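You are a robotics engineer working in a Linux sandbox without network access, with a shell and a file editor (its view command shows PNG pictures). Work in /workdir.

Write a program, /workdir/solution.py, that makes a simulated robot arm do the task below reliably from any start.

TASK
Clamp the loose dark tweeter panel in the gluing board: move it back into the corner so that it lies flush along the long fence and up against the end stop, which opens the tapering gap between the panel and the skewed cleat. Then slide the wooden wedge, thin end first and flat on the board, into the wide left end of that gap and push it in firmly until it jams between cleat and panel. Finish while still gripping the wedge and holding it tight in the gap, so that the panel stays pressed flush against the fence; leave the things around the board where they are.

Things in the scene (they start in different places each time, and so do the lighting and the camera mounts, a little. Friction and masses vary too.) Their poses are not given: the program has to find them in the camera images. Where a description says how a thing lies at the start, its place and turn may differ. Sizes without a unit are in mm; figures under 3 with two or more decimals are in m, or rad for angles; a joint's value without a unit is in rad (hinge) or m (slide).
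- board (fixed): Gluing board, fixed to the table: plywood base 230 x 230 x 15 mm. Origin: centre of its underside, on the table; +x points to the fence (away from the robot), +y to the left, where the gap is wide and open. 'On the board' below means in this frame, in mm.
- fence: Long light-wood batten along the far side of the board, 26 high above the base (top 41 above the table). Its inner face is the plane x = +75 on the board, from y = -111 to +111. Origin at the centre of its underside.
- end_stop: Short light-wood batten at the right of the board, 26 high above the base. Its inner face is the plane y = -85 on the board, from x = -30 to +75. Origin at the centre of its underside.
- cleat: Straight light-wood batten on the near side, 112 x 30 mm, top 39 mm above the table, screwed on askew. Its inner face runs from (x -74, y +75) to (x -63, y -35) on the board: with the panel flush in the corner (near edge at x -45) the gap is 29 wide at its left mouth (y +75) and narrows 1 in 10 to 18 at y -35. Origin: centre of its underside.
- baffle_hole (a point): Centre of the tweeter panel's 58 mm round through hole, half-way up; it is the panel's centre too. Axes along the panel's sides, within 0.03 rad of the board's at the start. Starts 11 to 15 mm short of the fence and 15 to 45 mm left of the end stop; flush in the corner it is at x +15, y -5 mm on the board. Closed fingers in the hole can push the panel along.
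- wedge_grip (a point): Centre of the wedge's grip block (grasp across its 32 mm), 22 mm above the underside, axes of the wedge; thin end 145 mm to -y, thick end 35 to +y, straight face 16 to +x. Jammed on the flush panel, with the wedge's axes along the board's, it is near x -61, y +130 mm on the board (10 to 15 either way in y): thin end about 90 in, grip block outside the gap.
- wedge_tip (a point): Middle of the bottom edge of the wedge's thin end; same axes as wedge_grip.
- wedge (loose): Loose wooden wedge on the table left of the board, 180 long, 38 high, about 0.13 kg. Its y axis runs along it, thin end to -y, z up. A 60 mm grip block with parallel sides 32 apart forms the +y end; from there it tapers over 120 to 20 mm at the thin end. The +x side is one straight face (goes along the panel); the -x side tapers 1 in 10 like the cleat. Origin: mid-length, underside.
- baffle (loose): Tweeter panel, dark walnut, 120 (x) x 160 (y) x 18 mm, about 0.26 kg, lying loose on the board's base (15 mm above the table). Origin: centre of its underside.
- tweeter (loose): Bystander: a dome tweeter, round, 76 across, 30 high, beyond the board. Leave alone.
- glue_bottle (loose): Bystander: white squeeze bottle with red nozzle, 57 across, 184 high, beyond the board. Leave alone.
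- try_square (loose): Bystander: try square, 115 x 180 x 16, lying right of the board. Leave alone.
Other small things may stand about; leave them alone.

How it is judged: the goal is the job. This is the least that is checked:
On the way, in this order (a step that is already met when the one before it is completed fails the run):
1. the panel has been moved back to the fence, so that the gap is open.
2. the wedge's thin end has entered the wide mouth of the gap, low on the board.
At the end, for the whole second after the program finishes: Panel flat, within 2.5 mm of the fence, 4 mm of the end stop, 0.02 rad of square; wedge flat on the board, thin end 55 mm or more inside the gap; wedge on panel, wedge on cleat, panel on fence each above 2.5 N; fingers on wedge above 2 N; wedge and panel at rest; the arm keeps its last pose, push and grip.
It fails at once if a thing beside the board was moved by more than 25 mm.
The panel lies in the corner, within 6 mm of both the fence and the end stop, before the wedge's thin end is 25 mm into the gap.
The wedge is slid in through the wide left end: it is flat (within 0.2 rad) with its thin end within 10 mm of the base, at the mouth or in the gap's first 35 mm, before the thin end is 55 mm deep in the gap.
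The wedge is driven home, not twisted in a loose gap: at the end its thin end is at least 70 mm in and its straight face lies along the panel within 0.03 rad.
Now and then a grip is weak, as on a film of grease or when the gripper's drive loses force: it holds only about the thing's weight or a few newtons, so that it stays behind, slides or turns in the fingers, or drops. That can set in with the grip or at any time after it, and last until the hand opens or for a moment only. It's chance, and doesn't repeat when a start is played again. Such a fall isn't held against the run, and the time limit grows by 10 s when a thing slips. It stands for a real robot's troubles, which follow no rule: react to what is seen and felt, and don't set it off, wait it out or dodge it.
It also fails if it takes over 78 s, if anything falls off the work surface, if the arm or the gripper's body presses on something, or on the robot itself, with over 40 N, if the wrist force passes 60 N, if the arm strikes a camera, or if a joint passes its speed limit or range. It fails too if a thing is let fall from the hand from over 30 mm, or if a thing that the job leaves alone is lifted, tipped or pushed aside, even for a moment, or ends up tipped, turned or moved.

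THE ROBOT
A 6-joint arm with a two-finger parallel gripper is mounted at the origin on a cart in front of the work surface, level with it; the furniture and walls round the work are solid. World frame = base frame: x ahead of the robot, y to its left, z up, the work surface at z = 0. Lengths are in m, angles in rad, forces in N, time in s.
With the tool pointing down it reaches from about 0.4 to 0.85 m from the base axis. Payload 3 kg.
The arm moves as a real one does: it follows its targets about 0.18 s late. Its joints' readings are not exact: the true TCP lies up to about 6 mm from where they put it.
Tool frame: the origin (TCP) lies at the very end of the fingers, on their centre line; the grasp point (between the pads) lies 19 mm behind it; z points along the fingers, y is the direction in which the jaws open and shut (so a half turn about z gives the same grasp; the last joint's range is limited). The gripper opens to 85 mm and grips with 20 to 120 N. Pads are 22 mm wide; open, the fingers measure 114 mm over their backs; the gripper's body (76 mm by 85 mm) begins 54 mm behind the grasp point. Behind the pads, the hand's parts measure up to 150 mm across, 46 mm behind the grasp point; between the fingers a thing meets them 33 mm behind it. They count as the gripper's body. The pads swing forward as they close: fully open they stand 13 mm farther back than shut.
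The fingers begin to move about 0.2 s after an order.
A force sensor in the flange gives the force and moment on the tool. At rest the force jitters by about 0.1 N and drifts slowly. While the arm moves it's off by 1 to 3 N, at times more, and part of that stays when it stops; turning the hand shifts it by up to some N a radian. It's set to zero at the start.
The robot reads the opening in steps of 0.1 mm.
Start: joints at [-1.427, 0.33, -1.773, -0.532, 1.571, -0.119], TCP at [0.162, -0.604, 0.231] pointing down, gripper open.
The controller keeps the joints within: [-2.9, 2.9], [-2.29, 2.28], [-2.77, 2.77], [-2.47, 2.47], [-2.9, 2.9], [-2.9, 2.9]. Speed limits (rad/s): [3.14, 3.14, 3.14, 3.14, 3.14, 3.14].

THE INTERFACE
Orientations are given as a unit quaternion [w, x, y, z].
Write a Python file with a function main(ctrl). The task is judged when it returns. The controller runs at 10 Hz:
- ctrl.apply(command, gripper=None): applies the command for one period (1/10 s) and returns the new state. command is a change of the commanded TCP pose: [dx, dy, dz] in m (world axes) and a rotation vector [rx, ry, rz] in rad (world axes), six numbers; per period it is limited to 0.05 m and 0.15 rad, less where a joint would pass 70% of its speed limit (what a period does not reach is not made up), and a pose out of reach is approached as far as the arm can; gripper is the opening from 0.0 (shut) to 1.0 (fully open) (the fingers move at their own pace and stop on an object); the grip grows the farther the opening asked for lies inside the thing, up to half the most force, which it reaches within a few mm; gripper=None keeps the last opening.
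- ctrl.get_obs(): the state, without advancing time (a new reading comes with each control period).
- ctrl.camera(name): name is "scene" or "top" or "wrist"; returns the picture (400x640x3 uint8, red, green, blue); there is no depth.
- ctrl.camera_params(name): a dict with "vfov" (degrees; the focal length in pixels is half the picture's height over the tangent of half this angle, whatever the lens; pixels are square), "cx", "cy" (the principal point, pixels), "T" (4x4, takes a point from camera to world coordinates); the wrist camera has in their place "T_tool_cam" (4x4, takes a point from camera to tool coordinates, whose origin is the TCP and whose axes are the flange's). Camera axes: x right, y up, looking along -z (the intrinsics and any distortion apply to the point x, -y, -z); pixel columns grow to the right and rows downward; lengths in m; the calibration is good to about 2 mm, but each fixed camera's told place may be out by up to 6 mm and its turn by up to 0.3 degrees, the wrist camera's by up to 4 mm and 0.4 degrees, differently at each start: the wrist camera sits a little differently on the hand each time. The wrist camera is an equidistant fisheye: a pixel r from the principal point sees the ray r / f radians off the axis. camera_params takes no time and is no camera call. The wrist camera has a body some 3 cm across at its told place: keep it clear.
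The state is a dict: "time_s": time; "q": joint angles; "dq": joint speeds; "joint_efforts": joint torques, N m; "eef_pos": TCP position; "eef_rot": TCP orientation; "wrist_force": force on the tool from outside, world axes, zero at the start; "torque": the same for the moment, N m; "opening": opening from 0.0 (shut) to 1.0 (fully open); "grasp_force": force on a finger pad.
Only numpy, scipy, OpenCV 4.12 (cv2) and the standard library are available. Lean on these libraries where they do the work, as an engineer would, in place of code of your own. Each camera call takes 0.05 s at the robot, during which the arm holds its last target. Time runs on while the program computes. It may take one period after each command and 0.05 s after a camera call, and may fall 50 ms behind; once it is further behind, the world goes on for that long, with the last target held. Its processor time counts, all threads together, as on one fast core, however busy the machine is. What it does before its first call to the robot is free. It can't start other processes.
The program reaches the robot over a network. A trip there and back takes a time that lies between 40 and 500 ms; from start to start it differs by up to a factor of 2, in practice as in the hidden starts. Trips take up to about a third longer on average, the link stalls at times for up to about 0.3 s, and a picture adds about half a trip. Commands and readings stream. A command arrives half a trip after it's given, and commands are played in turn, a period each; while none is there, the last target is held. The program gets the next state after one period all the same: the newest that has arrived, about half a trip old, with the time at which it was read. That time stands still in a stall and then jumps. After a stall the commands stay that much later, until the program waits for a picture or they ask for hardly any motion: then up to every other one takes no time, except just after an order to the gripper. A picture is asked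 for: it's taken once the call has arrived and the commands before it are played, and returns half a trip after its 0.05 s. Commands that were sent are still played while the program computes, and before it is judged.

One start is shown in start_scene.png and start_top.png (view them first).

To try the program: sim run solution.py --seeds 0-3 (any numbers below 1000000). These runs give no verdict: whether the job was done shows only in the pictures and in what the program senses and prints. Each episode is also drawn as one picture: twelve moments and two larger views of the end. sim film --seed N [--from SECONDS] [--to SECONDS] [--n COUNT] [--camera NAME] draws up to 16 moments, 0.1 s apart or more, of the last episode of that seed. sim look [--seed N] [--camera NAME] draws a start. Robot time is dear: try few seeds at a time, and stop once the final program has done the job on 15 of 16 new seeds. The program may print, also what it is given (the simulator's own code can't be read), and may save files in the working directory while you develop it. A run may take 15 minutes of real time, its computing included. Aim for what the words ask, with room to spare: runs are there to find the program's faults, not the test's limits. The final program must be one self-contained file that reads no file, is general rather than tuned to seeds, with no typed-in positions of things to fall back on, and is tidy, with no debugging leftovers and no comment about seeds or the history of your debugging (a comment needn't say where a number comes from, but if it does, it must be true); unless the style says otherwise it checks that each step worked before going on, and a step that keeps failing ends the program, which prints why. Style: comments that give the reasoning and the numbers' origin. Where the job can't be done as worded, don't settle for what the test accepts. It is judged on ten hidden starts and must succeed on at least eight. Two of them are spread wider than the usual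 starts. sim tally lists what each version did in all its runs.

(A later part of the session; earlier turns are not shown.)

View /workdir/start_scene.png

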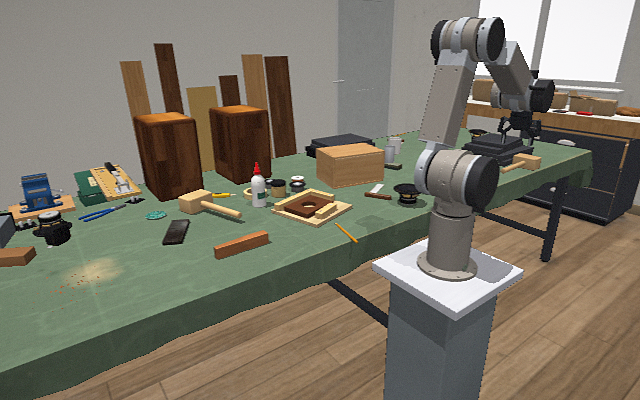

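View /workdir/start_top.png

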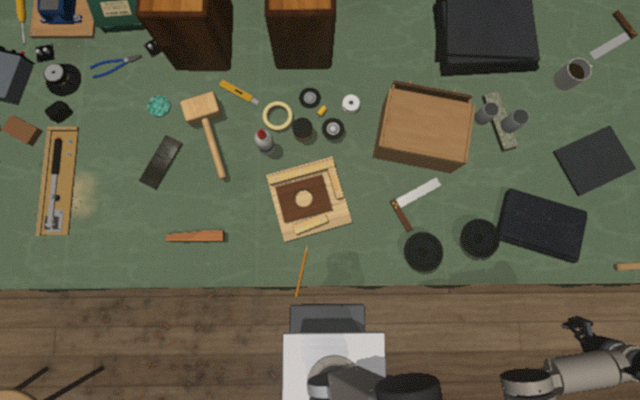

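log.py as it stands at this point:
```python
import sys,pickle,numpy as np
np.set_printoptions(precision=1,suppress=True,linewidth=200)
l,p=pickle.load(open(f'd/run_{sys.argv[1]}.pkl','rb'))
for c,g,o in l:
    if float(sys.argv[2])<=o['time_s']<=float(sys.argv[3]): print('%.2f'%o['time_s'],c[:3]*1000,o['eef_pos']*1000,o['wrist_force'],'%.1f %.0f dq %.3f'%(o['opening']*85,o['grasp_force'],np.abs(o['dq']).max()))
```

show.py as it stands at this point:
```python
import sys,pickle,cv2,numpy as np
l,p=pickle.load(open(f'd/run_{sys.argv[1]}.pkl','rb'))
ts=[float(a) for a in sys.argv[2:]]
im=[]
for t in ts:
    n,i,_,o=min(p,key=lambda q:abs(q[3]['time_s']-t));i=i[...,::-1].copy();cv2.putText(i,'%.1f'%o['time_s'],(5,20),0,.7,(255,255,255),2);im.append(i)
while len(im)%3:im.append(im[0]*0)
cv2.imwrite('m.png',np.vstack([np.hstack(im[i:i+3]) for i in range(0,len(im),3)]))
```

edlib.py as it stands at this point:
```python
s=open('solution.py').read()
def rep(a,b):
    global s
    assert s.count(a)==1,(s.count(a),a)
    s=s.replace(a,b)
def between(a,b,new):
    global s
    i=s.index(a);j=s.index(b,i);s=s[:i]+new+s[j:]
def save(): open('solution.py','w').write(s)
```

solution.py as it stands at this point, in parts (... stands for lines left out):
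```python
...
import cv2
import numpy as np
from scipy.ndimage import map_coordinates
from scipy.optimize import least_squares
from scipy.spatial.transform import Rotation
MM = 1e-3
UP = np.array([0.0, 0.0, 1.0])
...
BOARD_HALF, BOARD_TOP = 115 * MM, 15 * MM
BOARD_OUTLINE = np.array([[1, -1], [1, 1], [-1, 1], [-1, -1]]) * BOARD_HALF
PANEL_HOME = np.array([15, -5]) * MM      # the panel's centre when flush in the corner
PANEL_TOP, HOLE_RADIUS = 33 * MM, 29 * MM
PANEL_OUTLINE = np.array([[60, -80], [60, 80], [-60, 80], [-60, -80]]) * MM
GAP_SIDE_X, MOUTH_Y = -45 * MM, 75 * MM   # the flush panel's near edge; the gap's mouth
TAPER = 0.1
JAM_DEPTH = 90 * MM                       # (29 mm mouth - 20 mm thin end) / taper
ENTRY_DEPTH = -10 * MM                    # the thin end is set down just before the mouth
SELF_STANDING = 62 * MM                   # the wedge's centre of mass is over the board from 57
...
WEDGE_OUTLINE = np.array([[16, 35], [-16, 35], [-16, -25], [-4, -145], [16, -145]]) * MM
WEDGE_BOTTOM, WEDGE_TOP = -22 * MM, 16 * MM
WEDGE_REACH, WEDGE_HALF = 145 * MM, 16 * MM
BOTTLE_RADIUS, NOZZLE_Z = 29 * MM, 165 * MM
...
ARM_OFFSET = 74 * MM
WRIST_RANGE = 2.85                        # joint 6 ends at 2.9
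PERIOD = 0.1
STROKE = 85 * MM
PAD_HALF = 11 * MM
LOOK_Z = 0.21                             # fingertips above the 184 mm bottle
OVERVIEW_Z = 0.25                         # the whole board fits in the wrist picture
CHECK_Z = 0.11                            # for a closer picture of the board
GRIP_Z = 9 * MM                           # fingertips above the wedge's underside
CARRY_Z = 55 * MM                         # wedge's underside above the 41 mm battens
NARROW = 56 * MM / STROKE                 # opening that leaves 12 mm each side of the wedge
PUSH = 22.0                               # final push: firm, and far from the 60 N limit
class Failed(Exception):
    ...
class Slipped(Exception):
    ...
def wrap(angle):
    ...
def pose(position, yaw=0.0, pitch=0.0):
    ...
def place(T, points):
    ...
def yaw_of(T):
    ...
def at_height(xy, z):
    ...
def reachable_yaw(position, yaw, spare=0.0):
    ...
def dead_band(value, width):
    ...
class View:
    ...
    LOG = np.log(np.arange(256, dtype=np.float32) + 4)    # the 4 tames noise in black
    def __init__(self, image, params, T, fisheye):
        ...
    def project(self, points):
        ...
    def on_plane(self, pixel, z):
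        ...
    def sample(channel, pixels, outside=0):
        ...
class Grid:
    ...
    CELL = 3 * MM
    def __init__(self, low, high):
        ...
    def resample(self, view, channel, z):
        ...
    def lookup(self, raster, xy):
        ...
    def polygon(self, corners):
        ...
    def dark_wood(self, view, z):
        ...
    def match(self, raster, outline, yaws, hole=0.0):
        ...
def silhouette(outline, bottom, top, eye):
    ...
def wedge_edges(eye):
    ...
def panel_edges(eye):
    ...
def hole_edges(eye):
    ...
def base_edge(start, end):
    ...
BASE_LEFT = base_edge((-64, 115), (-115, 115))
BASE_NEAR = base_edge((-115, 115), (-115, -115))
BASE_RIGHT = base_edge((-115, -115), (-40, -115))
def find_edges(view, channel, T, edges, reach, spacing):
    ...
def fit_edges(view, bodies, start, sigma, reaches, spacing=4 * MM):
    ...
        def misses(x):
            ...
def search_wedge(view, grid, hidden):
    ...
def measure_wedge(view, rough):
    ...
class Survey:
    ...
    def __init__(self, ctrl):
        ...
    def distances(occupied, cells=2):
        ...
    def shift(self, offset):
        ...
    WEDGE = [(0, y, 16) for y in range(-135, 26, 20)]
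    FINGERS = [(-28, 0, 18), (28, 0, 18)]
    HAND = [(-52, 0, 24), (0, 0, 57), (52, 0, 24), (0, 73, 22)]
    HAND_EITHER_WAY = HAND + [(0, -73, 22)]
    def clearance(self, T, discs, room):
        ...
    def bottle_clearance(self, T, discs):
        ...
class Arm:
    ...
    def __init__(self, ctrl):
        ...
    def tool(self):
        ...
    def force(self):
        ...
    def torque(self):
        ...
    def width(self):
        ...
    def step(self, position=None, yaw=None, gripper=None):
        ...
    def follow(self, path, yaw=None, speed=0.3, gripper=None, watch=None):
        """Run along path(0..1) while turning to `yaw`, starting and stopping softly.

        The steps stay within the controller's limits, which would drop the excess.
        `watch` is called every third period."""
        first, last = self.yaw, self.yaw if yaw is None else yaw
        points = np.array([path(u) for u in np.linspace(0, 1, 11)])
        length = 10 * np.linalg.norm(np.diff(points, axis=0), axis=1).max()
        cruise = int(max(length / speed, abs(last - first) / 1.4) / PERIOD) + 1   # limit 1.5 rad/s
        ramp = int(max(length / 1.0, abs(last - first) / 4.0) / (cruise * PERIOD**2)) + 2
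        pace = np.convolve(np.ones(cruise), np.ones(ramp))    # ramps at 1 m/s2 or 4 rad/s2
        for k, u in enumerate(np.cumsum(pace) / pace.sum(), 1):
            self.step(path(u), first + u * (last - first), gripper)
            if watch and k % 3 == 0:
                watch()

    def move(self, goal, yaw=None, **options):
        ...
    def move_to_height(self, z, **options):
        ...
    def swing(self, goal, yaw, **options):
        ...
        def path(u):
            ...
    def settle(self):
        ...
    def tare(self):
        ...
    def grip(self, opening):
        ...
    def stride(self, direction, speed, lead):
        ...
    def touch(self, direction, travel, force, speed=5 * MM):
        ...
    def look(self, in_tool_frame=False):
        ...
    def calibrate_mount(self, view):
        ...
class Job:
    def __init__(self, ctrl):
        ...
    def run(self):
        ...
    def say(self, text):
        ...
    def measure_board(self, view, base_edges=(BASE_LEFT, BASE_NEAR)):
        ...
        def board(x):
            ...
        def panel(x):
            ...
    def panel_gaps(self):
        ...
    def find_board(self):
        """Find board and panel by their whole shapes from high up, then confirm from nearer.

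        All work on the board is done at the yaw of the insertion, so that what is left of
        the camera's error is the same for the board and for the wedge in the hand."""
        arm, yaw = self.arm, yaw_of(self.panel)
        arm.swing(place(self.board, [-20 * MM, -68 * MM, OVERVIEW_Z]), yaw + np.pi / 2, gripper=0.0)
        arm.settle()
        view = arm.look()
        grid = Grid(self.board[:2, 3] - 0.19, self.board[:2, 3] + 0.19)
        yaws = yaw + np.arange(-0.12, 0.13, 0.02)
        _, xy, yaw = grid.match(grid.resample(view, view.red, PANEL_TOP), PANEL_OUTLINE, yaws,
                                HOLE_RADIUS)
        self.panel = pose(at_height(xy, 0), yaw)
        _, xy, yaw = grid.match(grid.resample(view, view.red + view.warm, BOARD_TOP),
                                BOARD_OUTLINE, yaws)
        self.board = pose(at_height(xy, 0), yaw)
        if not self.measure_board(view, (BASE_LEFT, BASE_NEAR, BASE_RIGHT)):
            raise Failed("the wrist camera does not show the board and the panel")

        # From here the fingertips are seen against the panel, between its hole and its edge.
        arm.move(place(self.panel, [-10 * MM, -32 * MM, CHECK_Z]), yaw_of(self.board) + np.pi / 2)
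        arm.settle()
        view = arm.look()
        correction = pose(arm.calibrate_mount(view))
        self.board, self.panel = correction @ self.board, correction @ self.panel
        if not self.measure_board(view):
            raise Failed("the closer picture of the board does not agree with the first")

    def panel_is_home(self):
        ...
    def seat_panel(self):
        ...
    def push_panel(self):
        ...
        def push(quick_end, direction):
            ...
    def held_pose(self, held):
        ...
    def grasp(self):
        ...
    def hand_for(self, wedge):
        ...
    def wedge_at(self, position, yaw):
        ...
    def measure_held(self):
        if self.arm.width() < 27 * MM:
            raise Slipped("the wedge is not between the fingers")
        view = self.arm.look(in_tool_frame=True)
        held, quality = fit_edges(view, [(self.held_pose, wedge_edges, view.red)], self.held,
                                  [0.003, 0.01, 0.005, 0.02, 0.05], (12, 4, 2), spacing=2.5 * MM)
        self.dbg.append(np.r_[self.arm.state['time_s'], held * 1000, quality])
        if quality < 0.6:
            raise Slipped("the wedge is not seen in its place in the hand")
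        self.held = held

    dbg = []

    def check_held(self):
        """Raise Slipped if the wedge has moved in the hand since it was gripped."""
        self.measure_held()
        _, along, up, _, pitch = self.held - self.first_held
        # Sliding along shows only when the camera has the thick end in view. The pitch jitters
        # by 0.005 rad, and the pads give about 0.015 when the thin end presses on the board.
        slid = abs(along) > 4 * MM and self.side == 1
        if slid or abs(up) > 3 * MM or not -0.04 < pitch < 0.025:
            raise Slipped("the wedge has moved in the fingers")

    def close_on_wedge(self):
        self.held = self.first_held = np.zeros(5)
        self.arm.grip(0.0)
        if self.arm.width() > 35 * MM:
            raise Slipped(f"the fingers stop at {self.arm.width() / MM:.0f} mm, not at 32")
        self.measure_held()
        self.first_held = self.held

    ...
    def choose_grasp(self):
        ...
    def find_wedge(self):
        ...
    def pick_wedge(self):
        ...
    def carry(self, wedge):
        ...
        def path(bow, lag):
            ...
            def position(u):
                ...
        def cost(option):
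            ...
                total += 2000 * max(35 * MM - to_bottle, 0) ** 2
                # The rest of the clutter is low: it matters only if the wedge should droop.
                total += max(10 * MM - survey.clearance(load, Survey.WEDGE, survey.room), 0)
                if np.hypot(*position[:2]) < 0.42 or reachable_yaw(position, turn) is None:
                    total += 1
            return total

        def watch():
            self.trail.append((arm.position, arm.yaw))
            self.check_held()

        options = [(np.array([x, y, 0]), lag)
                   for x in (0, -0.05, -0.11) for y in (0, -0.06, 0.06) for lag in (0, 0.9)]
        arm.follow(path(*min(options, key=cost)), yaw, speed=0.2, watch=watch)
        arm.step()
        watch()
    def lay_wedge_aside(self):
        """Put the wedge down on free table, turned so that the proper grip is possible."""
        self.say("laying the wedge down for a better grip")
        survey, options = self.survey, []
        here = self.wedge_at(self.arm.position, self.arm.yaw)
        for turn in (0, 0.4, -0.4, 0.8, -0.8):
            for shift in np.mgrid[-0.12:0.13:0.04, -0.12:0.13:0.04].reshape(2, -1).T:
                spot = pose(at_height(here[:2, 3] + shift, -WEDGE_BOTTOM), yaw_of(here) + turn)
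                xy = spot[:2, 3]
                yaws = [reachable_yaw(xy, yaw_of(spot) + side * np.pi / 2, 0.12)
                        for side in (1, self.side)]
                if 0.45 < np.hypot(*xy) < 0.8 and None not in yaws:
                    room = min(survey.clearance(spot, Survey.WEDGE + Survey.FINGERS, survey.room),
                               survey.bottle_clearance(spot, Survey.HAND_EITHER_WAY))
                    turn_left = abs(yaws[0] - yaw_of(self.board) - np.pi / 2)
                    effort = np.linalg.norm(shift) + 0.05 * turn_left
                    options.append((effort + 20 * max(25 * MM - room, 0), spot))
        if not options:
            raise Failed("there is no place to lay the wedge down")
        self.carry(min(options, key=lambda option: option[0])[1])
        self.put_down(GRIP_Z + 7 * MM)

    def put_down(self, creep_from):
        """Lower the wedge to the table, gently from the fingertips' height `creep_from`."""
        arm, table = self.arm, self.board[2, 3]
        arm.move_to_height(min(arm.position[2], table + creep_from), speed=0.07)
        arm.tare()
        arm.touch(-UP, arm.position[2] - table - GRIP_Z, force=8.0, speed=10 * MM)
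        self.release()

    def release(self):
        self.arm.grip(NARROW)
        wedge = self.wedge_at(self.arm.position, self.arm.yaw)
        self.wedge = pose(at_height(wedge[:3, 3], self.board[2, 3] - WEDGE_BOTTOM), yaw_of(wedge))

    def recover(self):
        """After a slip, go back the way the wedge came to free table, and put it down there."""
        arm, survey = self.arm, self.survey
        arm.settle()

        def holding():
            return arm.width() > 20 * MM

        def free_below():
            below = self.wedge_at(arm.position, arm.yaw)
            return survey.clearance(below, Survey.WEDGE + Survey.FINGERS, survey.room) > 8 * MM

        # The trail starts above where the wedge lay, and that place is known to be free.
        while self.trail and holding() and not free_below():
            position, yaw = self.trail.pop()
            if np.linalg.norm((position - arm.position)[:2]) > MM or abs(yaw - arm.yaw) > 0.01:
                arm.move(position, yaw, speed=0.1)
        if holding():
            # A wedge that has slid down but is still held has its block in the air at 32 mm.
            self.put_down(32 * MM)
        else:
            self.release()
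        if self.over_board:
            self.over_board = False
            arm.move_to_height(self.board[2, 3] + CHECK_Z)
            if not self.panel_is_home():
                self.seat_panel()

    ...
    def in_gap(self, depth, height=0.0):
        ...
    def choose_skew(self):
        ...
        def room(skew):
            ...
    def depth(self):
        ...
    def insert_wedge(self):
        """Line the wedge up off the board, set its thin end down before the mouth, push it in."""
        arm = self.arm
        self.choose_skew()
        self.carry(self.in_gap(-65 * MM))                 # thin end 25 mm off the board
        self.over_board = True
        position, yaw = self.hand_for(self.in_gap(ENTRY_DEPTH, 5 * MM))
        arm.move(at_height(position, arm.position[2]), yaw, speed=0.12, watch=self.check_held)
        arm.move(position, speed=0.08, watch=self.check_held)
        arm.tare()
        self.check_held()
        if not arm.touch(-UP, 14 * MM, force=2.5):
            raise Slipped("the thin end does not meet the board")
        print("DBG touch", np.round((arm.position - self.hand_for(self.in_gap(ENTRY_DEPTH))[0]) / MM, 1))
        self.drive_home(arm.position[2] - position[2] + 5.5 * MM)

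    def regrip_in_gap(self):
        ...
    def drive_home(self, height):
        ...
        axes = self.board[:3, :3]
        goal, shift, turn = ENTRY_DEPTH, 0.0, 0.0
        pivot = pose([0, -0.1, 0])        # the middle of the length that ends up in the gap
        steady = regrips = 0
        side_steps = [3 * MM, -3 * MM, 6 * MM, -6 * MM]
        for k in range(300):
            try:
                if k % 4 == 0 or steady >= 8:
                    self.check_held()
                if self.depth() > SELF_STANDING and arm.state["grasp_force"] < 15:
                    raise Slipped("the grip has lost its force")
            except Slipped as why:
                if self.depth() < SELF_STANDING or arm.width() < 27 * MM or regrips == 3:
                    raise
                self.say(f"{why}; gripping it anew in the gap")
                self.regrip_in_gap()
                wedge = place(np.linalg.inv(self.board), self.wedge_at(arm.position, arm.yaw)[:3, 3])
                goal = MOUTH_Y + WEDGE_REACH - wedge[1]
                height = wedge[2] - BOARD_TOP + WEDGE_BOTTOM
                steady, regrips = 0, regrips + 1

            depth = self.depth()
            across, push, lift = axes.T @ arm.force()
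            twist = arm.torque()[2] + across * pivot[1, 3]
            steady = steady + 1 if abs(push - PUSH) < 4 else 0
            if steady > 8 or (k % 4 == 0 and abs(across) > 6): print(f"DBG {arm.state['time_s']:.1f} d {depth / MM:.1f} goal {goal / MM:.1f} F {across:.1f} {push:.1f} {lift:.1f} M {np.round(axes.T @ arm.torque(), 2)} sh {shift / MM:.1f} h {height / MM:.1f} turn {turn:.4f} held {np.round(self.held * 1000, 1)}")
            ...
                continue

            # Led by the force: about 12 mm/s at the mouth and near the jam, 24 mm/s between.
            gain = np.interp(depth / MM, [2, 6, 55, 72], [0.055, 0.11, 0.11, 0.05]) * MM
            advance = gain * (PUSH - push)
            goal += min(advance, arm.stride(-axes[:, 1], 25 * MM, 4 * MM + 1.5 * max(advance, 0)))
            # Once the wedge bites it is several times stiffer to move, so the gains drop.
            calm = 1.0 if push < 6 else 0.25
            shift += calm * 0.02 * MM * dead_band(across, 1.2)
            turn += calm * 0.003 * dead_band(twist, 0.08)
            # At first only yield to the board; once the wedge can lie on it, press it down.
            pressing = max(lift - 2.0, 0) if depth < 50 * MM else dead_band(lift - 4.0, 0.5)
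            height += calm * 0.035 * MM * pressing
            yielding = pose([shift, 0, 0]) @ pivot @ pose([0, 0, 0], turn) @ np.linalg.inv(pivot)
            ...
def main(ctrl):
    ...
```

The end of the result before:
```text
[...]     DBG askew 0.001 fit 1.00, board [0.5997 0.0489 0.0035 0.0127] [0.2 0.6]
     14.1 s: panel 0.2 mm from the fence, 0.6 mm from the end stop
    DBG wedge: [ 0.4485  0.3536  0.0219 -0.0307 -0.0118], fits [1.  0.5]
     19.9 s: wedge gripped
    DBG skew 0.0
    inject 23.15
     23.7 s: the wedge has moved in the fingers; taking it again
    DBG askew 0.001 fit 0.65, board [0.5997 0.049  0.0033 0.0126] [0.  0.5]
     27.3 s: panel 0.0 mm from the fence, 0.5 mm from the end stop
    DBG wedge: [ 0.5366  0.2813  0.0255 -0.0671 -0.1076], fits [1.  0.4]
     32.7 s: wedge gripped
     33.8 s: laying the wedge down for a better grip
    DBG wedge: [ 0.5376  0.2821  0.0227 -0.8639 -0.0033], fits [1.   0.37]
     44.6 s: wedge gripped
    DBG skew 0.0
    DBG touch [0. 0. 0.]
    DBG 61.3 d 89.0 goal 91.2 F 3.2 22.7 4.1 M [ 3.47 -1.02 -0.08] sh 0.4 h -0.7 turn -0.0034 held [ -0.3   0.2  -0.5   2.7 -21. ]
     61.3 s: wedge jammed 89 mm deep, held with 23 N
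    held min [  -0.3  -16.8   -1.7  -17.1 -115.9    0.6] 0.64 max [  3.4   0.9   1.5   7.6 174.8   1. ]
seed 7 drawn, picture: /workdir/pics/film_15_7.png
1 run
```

```bash
cd /workdir; python3 log.py 67960 21.5 24; python3 log.py 52042 38.5 50 | awk 'NR%2'; sim film --seed 4 --from 21.8 --to 23.4 --n 12 --camera wrist; python3 show.py 67090 23.2 23.7 27.3 29.8 32.7 33.8
```

View /workdir/pics/part_0_4.png

View /workdir/m.png

```text
21.58 [ 11.7 -14.6   0. ] [525.6 289.5  62.8] [ 2.4  3.9 -0.8] 31.1 59 dq 0.243
21.68 [ 11.7 -14.6   0. ] [531.9 283.5  64.7] [ 4.   4.2 -1.2] 31.1 59 dq 0.520
21.78 [  8.8 -11.    0. ] [540.6 273.7  66. ] [ 3.8  3.8 -1.4] 31.1 59 dq 0.706
22.02 [ 5.9 -7.3  0. ] [558.8 250.7  66.1] [ 5.8  4.  -0.7] 31.1 59 dq 0.309
22.12 [ 2.9 -3.7  0. ] [562.9 245.6  66.1] [ 4.4  2.9 -1.7] 31.1 59 dq 0.334
22.22 [0. 0. 0.] [567.  240.7  66.2] [ 5.9  3.1 -1.1] 35.4 0 dq 0.277
22.47 [0. 0. 0.] [572.8 233.8  64.3] [ 4.8  2.5 -0. ] 35.7 0 dq 0.039
22.57 [0. 0. 0.] [573.3 233.1  63.8] [ 5.2  2.2 -0.2] 35.7 0 dq 0.014
22.67 [0. 0. 0.] [573.6 232.7  63.6] [5.  2.4 0. ] 35.7 0 dq 0.006
22.77 [ 0.   0.  -3.2] [573.8 232.5  63.4] [4.9 2.5 0.4] 31.0 0 dq 0.006
22.85 [ 0.   0.  -6.4] [573.6 232.4  62.5] [4.5 2.  0.2] 18.8 0 dq 0.036
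22.97 [ 0.   0.  -6.4] [572.3 232.   58.2] [ 5.4  1.7 -0.2] 1.4 0 dq 0.101
23.06 [ 0.   0.  -6.4] [573.  232.2  54.6] [5.  2.  0.8] 0.0 0 dq 0.166
23.17 [ 0.   0.  -6.4] [573.6 232.3  48.9] [5.3 2.4 0.4] 0.0 0 dq 0.172
23.27 [ 0.   0.  -3.2] [573.7 232.3  43. ] [5.7 2.2 1. ] 0.0 0 dq 0.168
23.37 [0. 0. 0.] [576.9 232.7  41.1] [-2.3 -8.3 51.1] 0.0 25 dq 0.177
38.52 [-0.5 -2.1  0. ] [525.5 192.3  26.6] [-7.8  5.6 -1.8] 31.0 60 dq 0.021
38.72 [-0.5 -2.1  0. ] [524.8 189.3  26.5] [-8.7  5.6 -1.8] 31.0 60 dq 0.037
39.08 [-0.5 -2.1 -0.1] [523.5 184.2  26.5] [-8.6  5.8 -1.7] 31.0 60 dq 0.023
39.28 [-0.4 -2.3 -0.1] [523.4 180.7  26.9] [-3.   2.6 -1.9] 32.2 2 dq 0.039
39.65 [-0.3 -1.8 -0.1] [522.  175.4  26.4] [-2.4  2.6 -0.7] 32.2 1 dq 0.019
39.85 [0. 0. 0.] [521.4 172.9  26.2] [-2.8  3.  -1. ] 32.2 2 dq 0.018
40.05 [0. 0. 0.] [521.4 171.9  26.2] [-2.5  1.9  0.1] 49.0 0 dq 0.002
40.25 [0. 0. 0.] [521.3 171.8  26.1] [-1.8  1.9 -0.1] 56.0 0 dq 0.001
40.45 [ 0.4  1.7 -0. ] [521.3 171.8  26.1] [-1.9  1.9  0. ] 56.0 0 dq 0.001
40.64 [0. 0. 0.] [521.3 171.8  26.1] [-2.   2.1  0. ] 56.0 0 dq 0.001
40.85 [0. 0. 0.] [522.1 172.1  26.6] [-1.7  1.5  0. ] 56.0 0 dq 0.026
41.05 [0. 0. 0.] [522.7 174.1  27.2] [-2.2  1.5 -0.5] 56.0 0 dq 0.026
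41.23 [0. 0. 0.] [522.6 174.9  27.2] [-2.2  1.2  0.3] 56.0 0 dq 0.005
41.45 [0. 0. 0.] [522.5 175.2  27.1] [-2.   1.2 -0.1] 56.0 0 dq 0.003
41.65 [0. 0. 0.] [522.5 175.2  27.1] [-2.2  1.3  0.5] 56.0 0 dq 0.012
41.85 [0. 0. 0.] [522.1 175.1  26.2] [-2.   1.3 -0. ] 56.0 0 dq 0.004
42.04 [0. 0. 0.] [522.1 175.1  26. ] [-2.   1.5  0.2] 56.0 0 dq 0.002
42.25 [0. 0. 0.] [522.1 175.1  26. ] [-2.1  1.6 -0.2] 40.4 0 dq 0.001
42.45 [0. 0. 0.] [522.  175.2  26. ] [-7.6  2.4  8. ] 31.0 60 dq 0.002
42.82 [-0.4 -1.6  0.1] [522.  175.2  26. ] [-7.5  2.5  7.9] 31.0 60 dq 0.002
43.17 [-0.4 -1.6  0.1] [522.  175.2  26. ] [-7.6  2.1  7.8] 31.0 60 dq 0.001
43.38 [-0.1 -0.   0.1] [521.7 175.2  25.9] [-5.   7.7 13.7] 31.0 60 dq 0.022
43.74 [-0.  -0.   0.1] [521.3 175.1  25.6] [-2.   9.3 20. ] 31.0 60 dq 0.002
43.80 [-0.  -0.   0.1] [521.3 175.1  25.6] [-1.5  9.5 20.2] 31.0 60 dq 0.002
44.40 [-0.  -0.   0.1] [521.2 175.1  25.6] [-0.9  9.4 21.5] 31.0 60 dq 0.001
44.59 [-0.  -0.   0.1] [521.2 175.1  25.6] [-1.   9.3 21.6] 31.0 60 dq 0.001
44.98 [-0.  -0.   0.3] [521.1 174.3  25.9] [-2.5  6.3 12.4] 31.0 59 dq 0.003
45.17 [-0.  -0.2  0.2] [521.  174.   26.1] [-1.6  3.6  4.4] 31.0 59 dq 0.006
45.49 [-0.2 -1.2 -0.2] [520.  169.7  27.8] [-2.2  2.1 -2.3] 31.0 59 dq 0.024
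45.74 [-0.2 -1.1 -0.2] [519.1 166.3  27.6] [-1.5  1.6 -2.4] 31.0 59 dq 0.023
46.12 [-0.3 -0.9 -0.2] [518.6 163.5  27.7] [-5.4  6.2 -1.7] 31.0 60 dq 0.019
46.33 [-0.4 -0.8 -0.2] [518.2 162.2  27.5] [-6.1  8.2 -1.6] 31.0 60 dq 0.023
46.70 [-0.4 -0.7 -0.2] [517.5 160.3  27.2] [-5.9  8.7 -1.5] 31.0 59 dq 0.011
46.90 [-0.4 -0.7 -0.2] [517.1 159.2  27. ] [-5.2  8.3 -1. ] 31.0 59 dq 0.021
47.26 [-0.4 -0.8 -0.2] [516.4 157.3  26.7] [-5.1  7.4 -1.4] 31.0 59 dq 0.014
47.47 [-0.3 -0.8 -0.2] [515.9 156.   26.5] [-4.1  6.1 -1.2] 31.0 59 dq 0.028
47.83 [-0.3 -0.8 -0.1] [515.2 153.9  26.3] [-4.7  6.2 -0.3] 31.0 60 dq 0.015
48.02 [-0.4 -0.8 -0.1] [514.8 152.8  26.3] [-5.   8.1  2. ] 31.0 60 dq 0.022
48.38 [-0.1 -0.3 -0. ] [514.5 151.8  26.4] [ 2.3 20.1 -1.2] 31.0 60 dq 0.007
48.58 [ 0.  -0.1 -0. ] [514.4 151.8  26.5] [ 4.6 22.  -1.9] 31.0 60 dq 0.004
48.95 [ 0.   0.  -0.1] [514.4 151.8  26.6] [ 5.1 23.5 -2.4] 31.0 60 dq 0.002
49.15 [ 0.   0.1 -0.1] [514.4 151.8  26.6] [ 5.  23.4 -2.5] 31.0 60 dq 0.001
49.52 [ 0.   0.  -0.1] [514.4 151.8  26.6] [ 4.3 22.9 -1.9] 31.0 60 dq 0.002
picture: /workdir/pics/part_1_4.png
```

```text
The path /workdir/pics/part_0_4.png does not exist. Please provide a valid path.
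```

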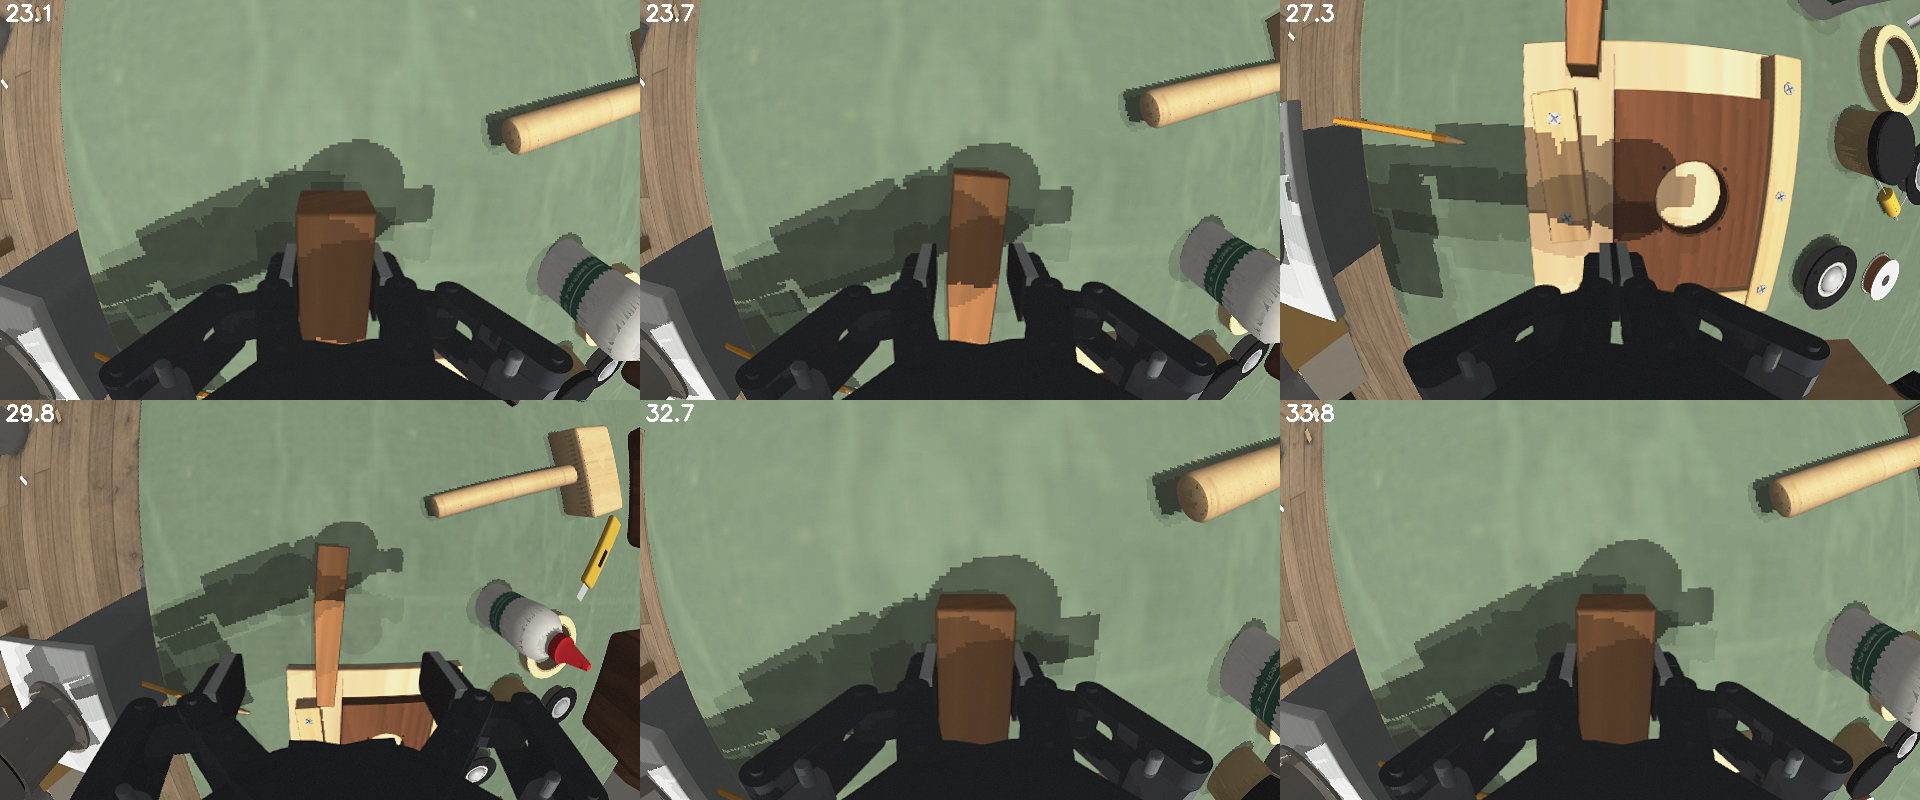

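```bash
cd /workdir; cat > ed6.py <<'E'
from edlib import *
rep('''        `watch` is called every third period."""''','''        `watch` is called each period, with True in every third."""''')
rep('''            if watch and k % 3 == 0:
                watch()''','''            if watch:
                watch(k % 3 == 0)''')
rep('''        if self.arm.width() < 27 * MM:
            raise Slipped("the wedge is not between the fingers")
        view =''','''        view =''')
rep('''    def check_held(self):
        """Raise Slipped if the wedge has moved in the hand since it was gripped."""
        self.measure_held()
''','''    def holding(self):
        return self.arm.width() > 27 * MM     # on the 32 mm block the opening reads about 31

    def check_held(self, picture=True):
        """Raise Slipped if the wedge has left the hand or moved in it since it was gripped."""
        if not self.holding():
            raise Slipped("the wedge has left the fingers")
        if not picture:
            return
        self.measure_held()
''')
rep("if self.arm.width() > 35 * MM:","if not self.holding() or self.arm.width() > 35 * MM:")
rep('''        def watch():
            self.trail.append((arm.position, arm.yaw))
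            self.check_held()
''','''        def watch(picture=True):
            if picture:
                self.trail.append((arm.position, arm.yaw))
            self.check_held(picture)
''')
between("        self.put_down(GRIP_Z + 7 * MM)","    def release",'''        self.put_down(firm=True)

    def put_down(self, firm):
        """Lower the wedge to the table and let go.

        Should it drop on the way, the fingers shut above it. So they go quickly only to just
        above its 38 mm top, and creep from there unless the grip is seen to be firm."""
        arm, table = self.arm, self.board[2, 3]
        arm.move_to_height(min(arm.position[2], table + 43 * MM), speed=0.07)
        if firm:
            self.check_held()
            arm.move_to_height(table + GRIP_Z + 7 * MM, speed=0.05, watch=self.check_held)
        arm.tare()
        if self.holding():
            arm.touch(-UP, arm.position[2] - table - GRIP_Z, force=8.0, speed=10 * MM)
        self.release()

''')
between("        arm.settle()\n\n        def holding():","        def free_below",'''        arm.step(at_height(arm.position, max(arm.position[2], arm.state["eef_pos"][2])))  # halt a descent
        arm.settle()

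''')
rep("while self.trail and holding() and","while self.trail and self.holding() and")
between("        if holding():\n","        else:\n            self.release()","        if self.holding():\n            self.put_down(firm=False)\n")
rep("or arm.width() < 27 * MM or regrips","or not self.holding() or regrips")
rep("arm.move(position, speed=0.08, watch","arm.move(position, speed=0.06, watch")
rep('''                if k % 4 == 0 or steady >= 8:
                    self.check_held()
''','''                self.check_held(picture=k % 4 == 0 or steady >= 8)
''')
rep("height = wedge[2] - BOARD_TOP + WEDGE_BOTTOM\n","height = wedge[2] - BOARD_TOP + WEDGE_BOTTOM + 0.7 * MM    # closing pressed it down\n")
rep("calm = 1.0 if push < 6 else","calm = 1.0 if push < 9 else")
save()
E
python3 ed6.py
mk(){ (cat solution.py rec.py; echo "MODE='$1';WEAK=$2"; cat inj.py) > inj_run.py; }
mk drop,shut 0.42; sim run inj_run.py --seeds 4;  mk late 0; sim run inj_run.py --seeds 5; cat solution.py rec.py > dev.py; sim run dev.py --seeds 9,14,17,21
```

```text
seed 4: ran (64.9 s, 0.5 s of it while the program computed)
  peaks (forces smoothed over 0.04 s; joint_speed as a share of its limit): {'wrist_N': 29.33, 'joint_speed': 0.25}
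  printed:
    tag 67960
    DBG askew -0.015 fit 0.91, board [ 0.5744 -0.0589 -0.002  -0.2362] [12.3 26.2]
    DBG camera mount corrected by [-1.  -0.5  0. ] mm
    DBG askew -0.014 fit 0.96, board [ 0.5747 -0.0593 -0.0014 -0.236 ] [13.2 26.2]
    DBG askew -0.000 fit 0.96, board [ 0.5744 -0.0592 -0.0012 -0.2365] [-0.2  0.1]
     13.9 s: panel -0.2 mm from the fence, 0.1 mm from the end stop
    DBG wedge: [ 0.5153  0.306   0.0187  0.359  -0.003 ], fits [1.  0.6]
     19.8 s: wedge gripped
    DBG skew 0.0
    inject 21.8333
     22.3 s: the wedge has moved in the fingers; taking it again
    DBG wedge: [ 0.562   0.2399  0.0183 -0.1821  0.0043], fits [1.   0.44]
     29.2 s: wedge gripped
    DBG skew 0.0
     31.9 s: the wedge has moved in the fingers; taking it again
    DBG askew -0.001 fit 0.98, board [ 0.5744 -0.0593 -0.0012 -0.236 ] [-0.2  0.2]
     41.2 s: panel -0.2 mm from the fence, 0.2 mm from the end stop
    DBG wedge: [ 0.5739  0.2359  0.0182 -0.2294  0.0055], fits [1.   0.17]
     46.9 s: wedge gripped
    DBG skew 0.0
    DBG touch [ 0.  0. -0.]
    DBG 61.6 d 88.0 goal 88.7 F 8.7 5.5 2.2 M [ 0.76 -1.83  0.31] sh 0.5 h -0.4 turn -0.0001 held [  0.3   0.8   0.1   8.3 -16.1]
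    DBG 63.5 d 89.4 goal 92.2 F 2.4 22.4 6.0 M [ 3.23 -0.89  0.27] sh 1.0 h -0.4 turn -0.0043 held [  0.3   0.9  -0.1   7.7 -20.3]
     63.5 s: wedge jammed 89 mm deep, held with 22 N
    held min [ -0.7  -9.7 -47.6  -7.2 -21.3   0.8] 0.81 max [  0.3   1.7   0.3  12.  119.    1. ]
seed 4 drawn, picture: /workdir/pics/film_16_4.png
1 run
seed 5: ran (62.93 s, 0.67 s of it while the program computed)
  peaks (forces smoothed over 0.04 s; joint_speed as a share of its limit): {'wrist_N': 41.37, 'joint_speed': 0.25}
  printed:
    tag 42379
    DBG askew -0.015 fit 0.71, board [ 0.5589 -0.028  -0.0006 -0.1223] [14.5 26.8]
    DBG camera mount corrected by [-2.3 -2.1  0. ] mm
    DBG askew -0.017 fit 0.75, board [ 5.569e-01 -2.970e-02 -1.000e-04 -1.222e-01] [15.4 26.8]
    DBG askew 0.002 fit 0.75, board [ 0.5566 -0.03    0.     -0.1216] [-0.3  0.6]
     19.2 s: panel -0.3 mm from the fence, 0.6 mm from the end stop
    DBG wedge: [ 0.5924  0.381   0.0193 -0.3306  0.0008], fits [1.   0.32]
     27.4 s: wedge gripped
    DBG skew 0.0
    DBG touch [ 0.   0.  -1.1]
    DBG 57.6 d 87.5 goal 88.0 F -8.4 12.0 20.8 M [ 1.65  1.34 -0.1 ] sh -0.1 h -1.3 turn 0.0019 held [ -0.   -0.2   0.2  -0.2 -17.2]
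    DBG 58.6 d 89.0 goal 90.1 F -9.6 16.1 32.7 M [ 2.27  1.51 -0.19] sh -0.2 h -0.7 turn 0.0039 held [ -0.   -0.2   0.2  -0.9 -20.3]
    DBG 59.5 d 89.5 goal 91.3 F 6.7 23.8 17.0 M [ 3.56 -1.7  -0.37] sh -0.4 h 0.2 turn 0.0060 held [ -0.   -0.1   0.3  -0.9 -21.7]
    DBG 60.5 d 89.3 goal 91.0 F 7.4 19.7 5.5 M [ 2.97 -1.75 -0.34] sh -0.3 h 0.7 turn 0.0033 held [  0.   -0.    1.1  -1.8 -12.6]
    DBG 61.5 d 89.3 goal 91.5 F 3.3 23.8 8.3 M [ 3.65 -1.09 -0.31] sh -0.2 h 0.8 turn 0.0003 held [  0.   -0.1   1.   -1.3 -13.3]
     61.5 s: wedge jammed 89 mm deep, held with 24 N
    held min [ -0.   -0.2   0.1  -1.8 -21.7   0.9] 0.92 max [ 0.  -0.   1.1  0.5 -1.2  1. ]
seed 5 drawn, picture: /workdir/pics/film_17_5.png
1 run
seed 9: ran (64.05 s, 0.73 s of it while the program computed)
  peaks (forces smoothed over 0.04 s; joint_speed as a share of its limit): {'wrist_N': 32.12, 'joint_speed': 0.4}
  printed:
    tag 39981
    DBG askew 0.015 fit 0.59, board [0.5721 0.0564 0.0029 0.18  ] [12.2 42.5]
    DBG camera mount corrected by [-3.2  1.4 -0. ] mm
    DBG askew 0.016 fit 0.55, board [0.5698 0.0577 0.003  0.178 ] [13.  42.5]
    DBG askew -0.001 fit 0.59, board [0.5688 0.0577 0.0015 0.1781] [-0.8 -0.3]
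     17.9 s: panel -0.8 mm from the fence, -0.3 mm from the end stop
    DBG wedge: [ 0.3648  0.2893  0.0221  1.0759 -0.0072], fits [1.   0.48]
     23.7 s: wedge gripped
     24.2 s: the wedge has moved in the fingers; taking it again
    DBG wedge: [ 0.3643  0.29    0.0226  1.0743 -0.0028], fits [1.   0.48]
     34.1 s: wedge gripped
     34.5 s: the wedge has moved in the fingers; taking it again
    DBG wedge: [ 0.3642  0.2903  0.0221  1.0716 -0.0081], fits [1.   0.41]
     44.7 s: wedge gripped
    DBG skew 0.0
    DBG touch [ 0.   0.  -0.3]
    DBG 61.0 d 89.9 goal 90.8 F 6.6 5.0 0.1 M [ 0.82 -1.32  0.24] sh 0.4 h 2.1 turn -0.0025 held [ -0.1  -0.1   0.5  12.1 -15.3]
    DBG 62.6 d 90.4 goal 93.2 F -0.9 23.9 6.7 M [ 3.83  0.02 -0.15] sh 0.5 h 2.0 turn -0.0027 held [ -0.1  -0.    0.7  11.9 -21.3]
     62.6 s: wedge jammed 90 mm deep, held with 24 N
    held min [ -0.3  -0.2   0.2   4.8 -22.5   1. ] 0.97 max [-0.1  0.7  0.9 12.7 35.8  1. ]
seed 14: ran (40.93 s, 0.57 s of it while the program computed)
  peaks (forces smoothed over 0.04 s; joint_speed as a share of its limit): {'wrist_N': 47.24, 'joint_speed': 0.24}
  printed:
    tag 42125
    DBG askew 0.008 fit 0.92, board [0.6194 0.1111 0.0031 0.2268] [12.7 31.6]
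    DBG camera mount corrected by [-2.6  2.6 -0. ] mm
    DBG askew 0.007 fit 1.00, board [0.6178 0.1141 0.003  0.2273] [13.3 31.5]
    DBG askew 0.002 fit 1.00, board [0.6172 0.1135 0.003  0.2237] [0.  0.5]
     15.8 s: panel 0.0 mm from the fence, 0.5 mm from the end stop
    DBG wedge: [ 0.4224  0.4795  0.0224  0.9489 -0.0052], fits [1.   0.42]
     22.0 s: wedge gripped
    DBG skew 0.0
    DBG touch [ 0.   0.  -2.1]
    DBG 37.5 d 87.3 goal 88.6 F -8.2 12.3 34.0 M [ 1.69  1.61 -0.4 ] sh -0.2 h -1.1 turn 0.0003 held [  0.4   0.6  -0.   13.5 -23.3]
    DBG 38.5 d 89.8 goal 92.2 F 14.3 19.2 -0.9 M [ 3.22 -2.7  -0.09] sh -0.3 h 1.0 turn -0.0006 held [  0.4   0.7  -0.2  13.5 -20.7]
    DBG 39.0 d 89.7 goal 92.6 F 10.7 21.3 0.3 M [ 3.56 -2.15 -0.05] sh -0.0 h 0.9 turn -0.0046 held [  0.3   0.7  -0.2  13.3 -19.9]
    DBG 39.6 d 89.7 goal 92.7 F 10.0 22.0 1.0 M [ 3.65 -2.   -0.04] sh 0.2 h 0.8 turn -0.0077 held [  0.4   0.7  -0.   13.9 -17.4]
     39.6 s: wedge jammed 90 mm deep, held with 22 N
    held min [  0.3   0.6  -0.5  12.6 -29.6   1. ] 0.97 max [  0.4   0.7  -0.   15.8 -15.1   1. ]
seed 17: ran (39.2 s, 0.46 s of it while the program computed)
  peaks (forces smoothed over 0.04 s; joint_speed as a share of its limit): {'wrist_N': 33.65, 'joint_speed': 0.27}
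  printed:
    tag 63047
    DBG askew 0.003 fit 0.95, board [ 0.5702  0.0094  0.0046 -0.0703] [14.4 26.6]
    DBG camera mount corrected by [-0.4 -0.2 -0. ] mm
    DBG askew 0.005 fit 0.98, board [ 0.5702  0.0091  0.0046 -0.072 ] [15.1 26.9]
    DBG askew 0.002 fit 1.00, board [ 0.5698  0.009   0.005  -0.0719] [0.2 0.3]
     14.5 s: panel 0.2 mm from the fence, 0.3 mm from the end stop
    DBG wedge: [ 0.49    0.4416  0.0227 -0.5291 -0.0043], fits [1.   0.47]
     20.9 s: wedge gripped
    DBG skew 0.0
    DBG touch [ 0.   0.  -1.6]
    DBG 37.8 d 89.6 goal 91.8 F 0.6 22.6 1.3 M [ 3.5  -0.51 -0.38] sh -0.5 h -2.1 turn 0.0060 held [ -0.   -0.2  -0.7  -4.5 -11.5]
     37.8 s: wedge jammed 90 mm deep, held with 23 N
    held min [ -0.1  -0.4  -1.   -4.5 -15.1   1. ] 1.0 max [ 0.  -0.2 -0.6 -0.8 -1.7  1. ]
seed 21: ran (52.45 s, 0.87 s of it while the program computed)
  peaks (forces smoothed over 0.04 s; joint_speed as a share of its limit): {'wrist_N': 22.5, 'joint_speed': 0.27}
  printed:
    tag 64962
    DBG askew -0.013 fit 0.91, board [ 0.5728 -0.0354  0.0023 -0.2365] [12.7 45. ]
    DBG camera mount corrected by [-1.2  0.6  0. ] mm
    DBG askew -0.013 fit 0.95, board [ 0.5717 -0.0347  0.0028 -0.2372] [13.3 45. ]
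    DBG askew 0.001 fit 0.96, board [ 0.5714 -0.0347  0.0036 -0.2356] [0.2 0.5]
     14.8 s: panel 0.2 mm from the fence, 0.5 mm from the end stop
    DBG wedge: [ 0.4079  0.4621  0.0223  1.0701 -0.0013], fits [1.   0.49]
     21.3 s: wedge gripped
    DBG skew 0.0
     22.8 s: the wedge has moved in the fingers; taking it again
    DBG wedge: [0.4213 0.4417 0.0265 0.9342 0.0144], fits [1.   0.39]
     32.8 s: wedge gripped
    DBG skew 0.0
    DBG touch [ 0.   0.  -1.6]
    DBG 51.0 d 89.3 goal 92.3 F 3.0 21.9 -1.0 M [ 3.87 -0.88 -0.15] sh -0.1 h -1.1 turn 0.0009 held [-0.3  0.4 -1.2 -2.4 -6.9]
     51.0 s: wedge jammed 89 mm deep, held with 22 N
    held min [ -0.4  -0.   -3.6  -5.8 -26.4   0.9] 0.94 max [ -0.2   2.1   0.4   0.2 118.    1. ]
seed 9 drawn, picture: /workdir/pics/film_21_9.png
seed 14 drawn, picture: /workdir/pics/film_21_14.png
seed 17 drawn, picture: /workdir/pics/film_21_17.png
seed 21 drawn, picture: /workdir/pics/film_21_21.png
4 run
```

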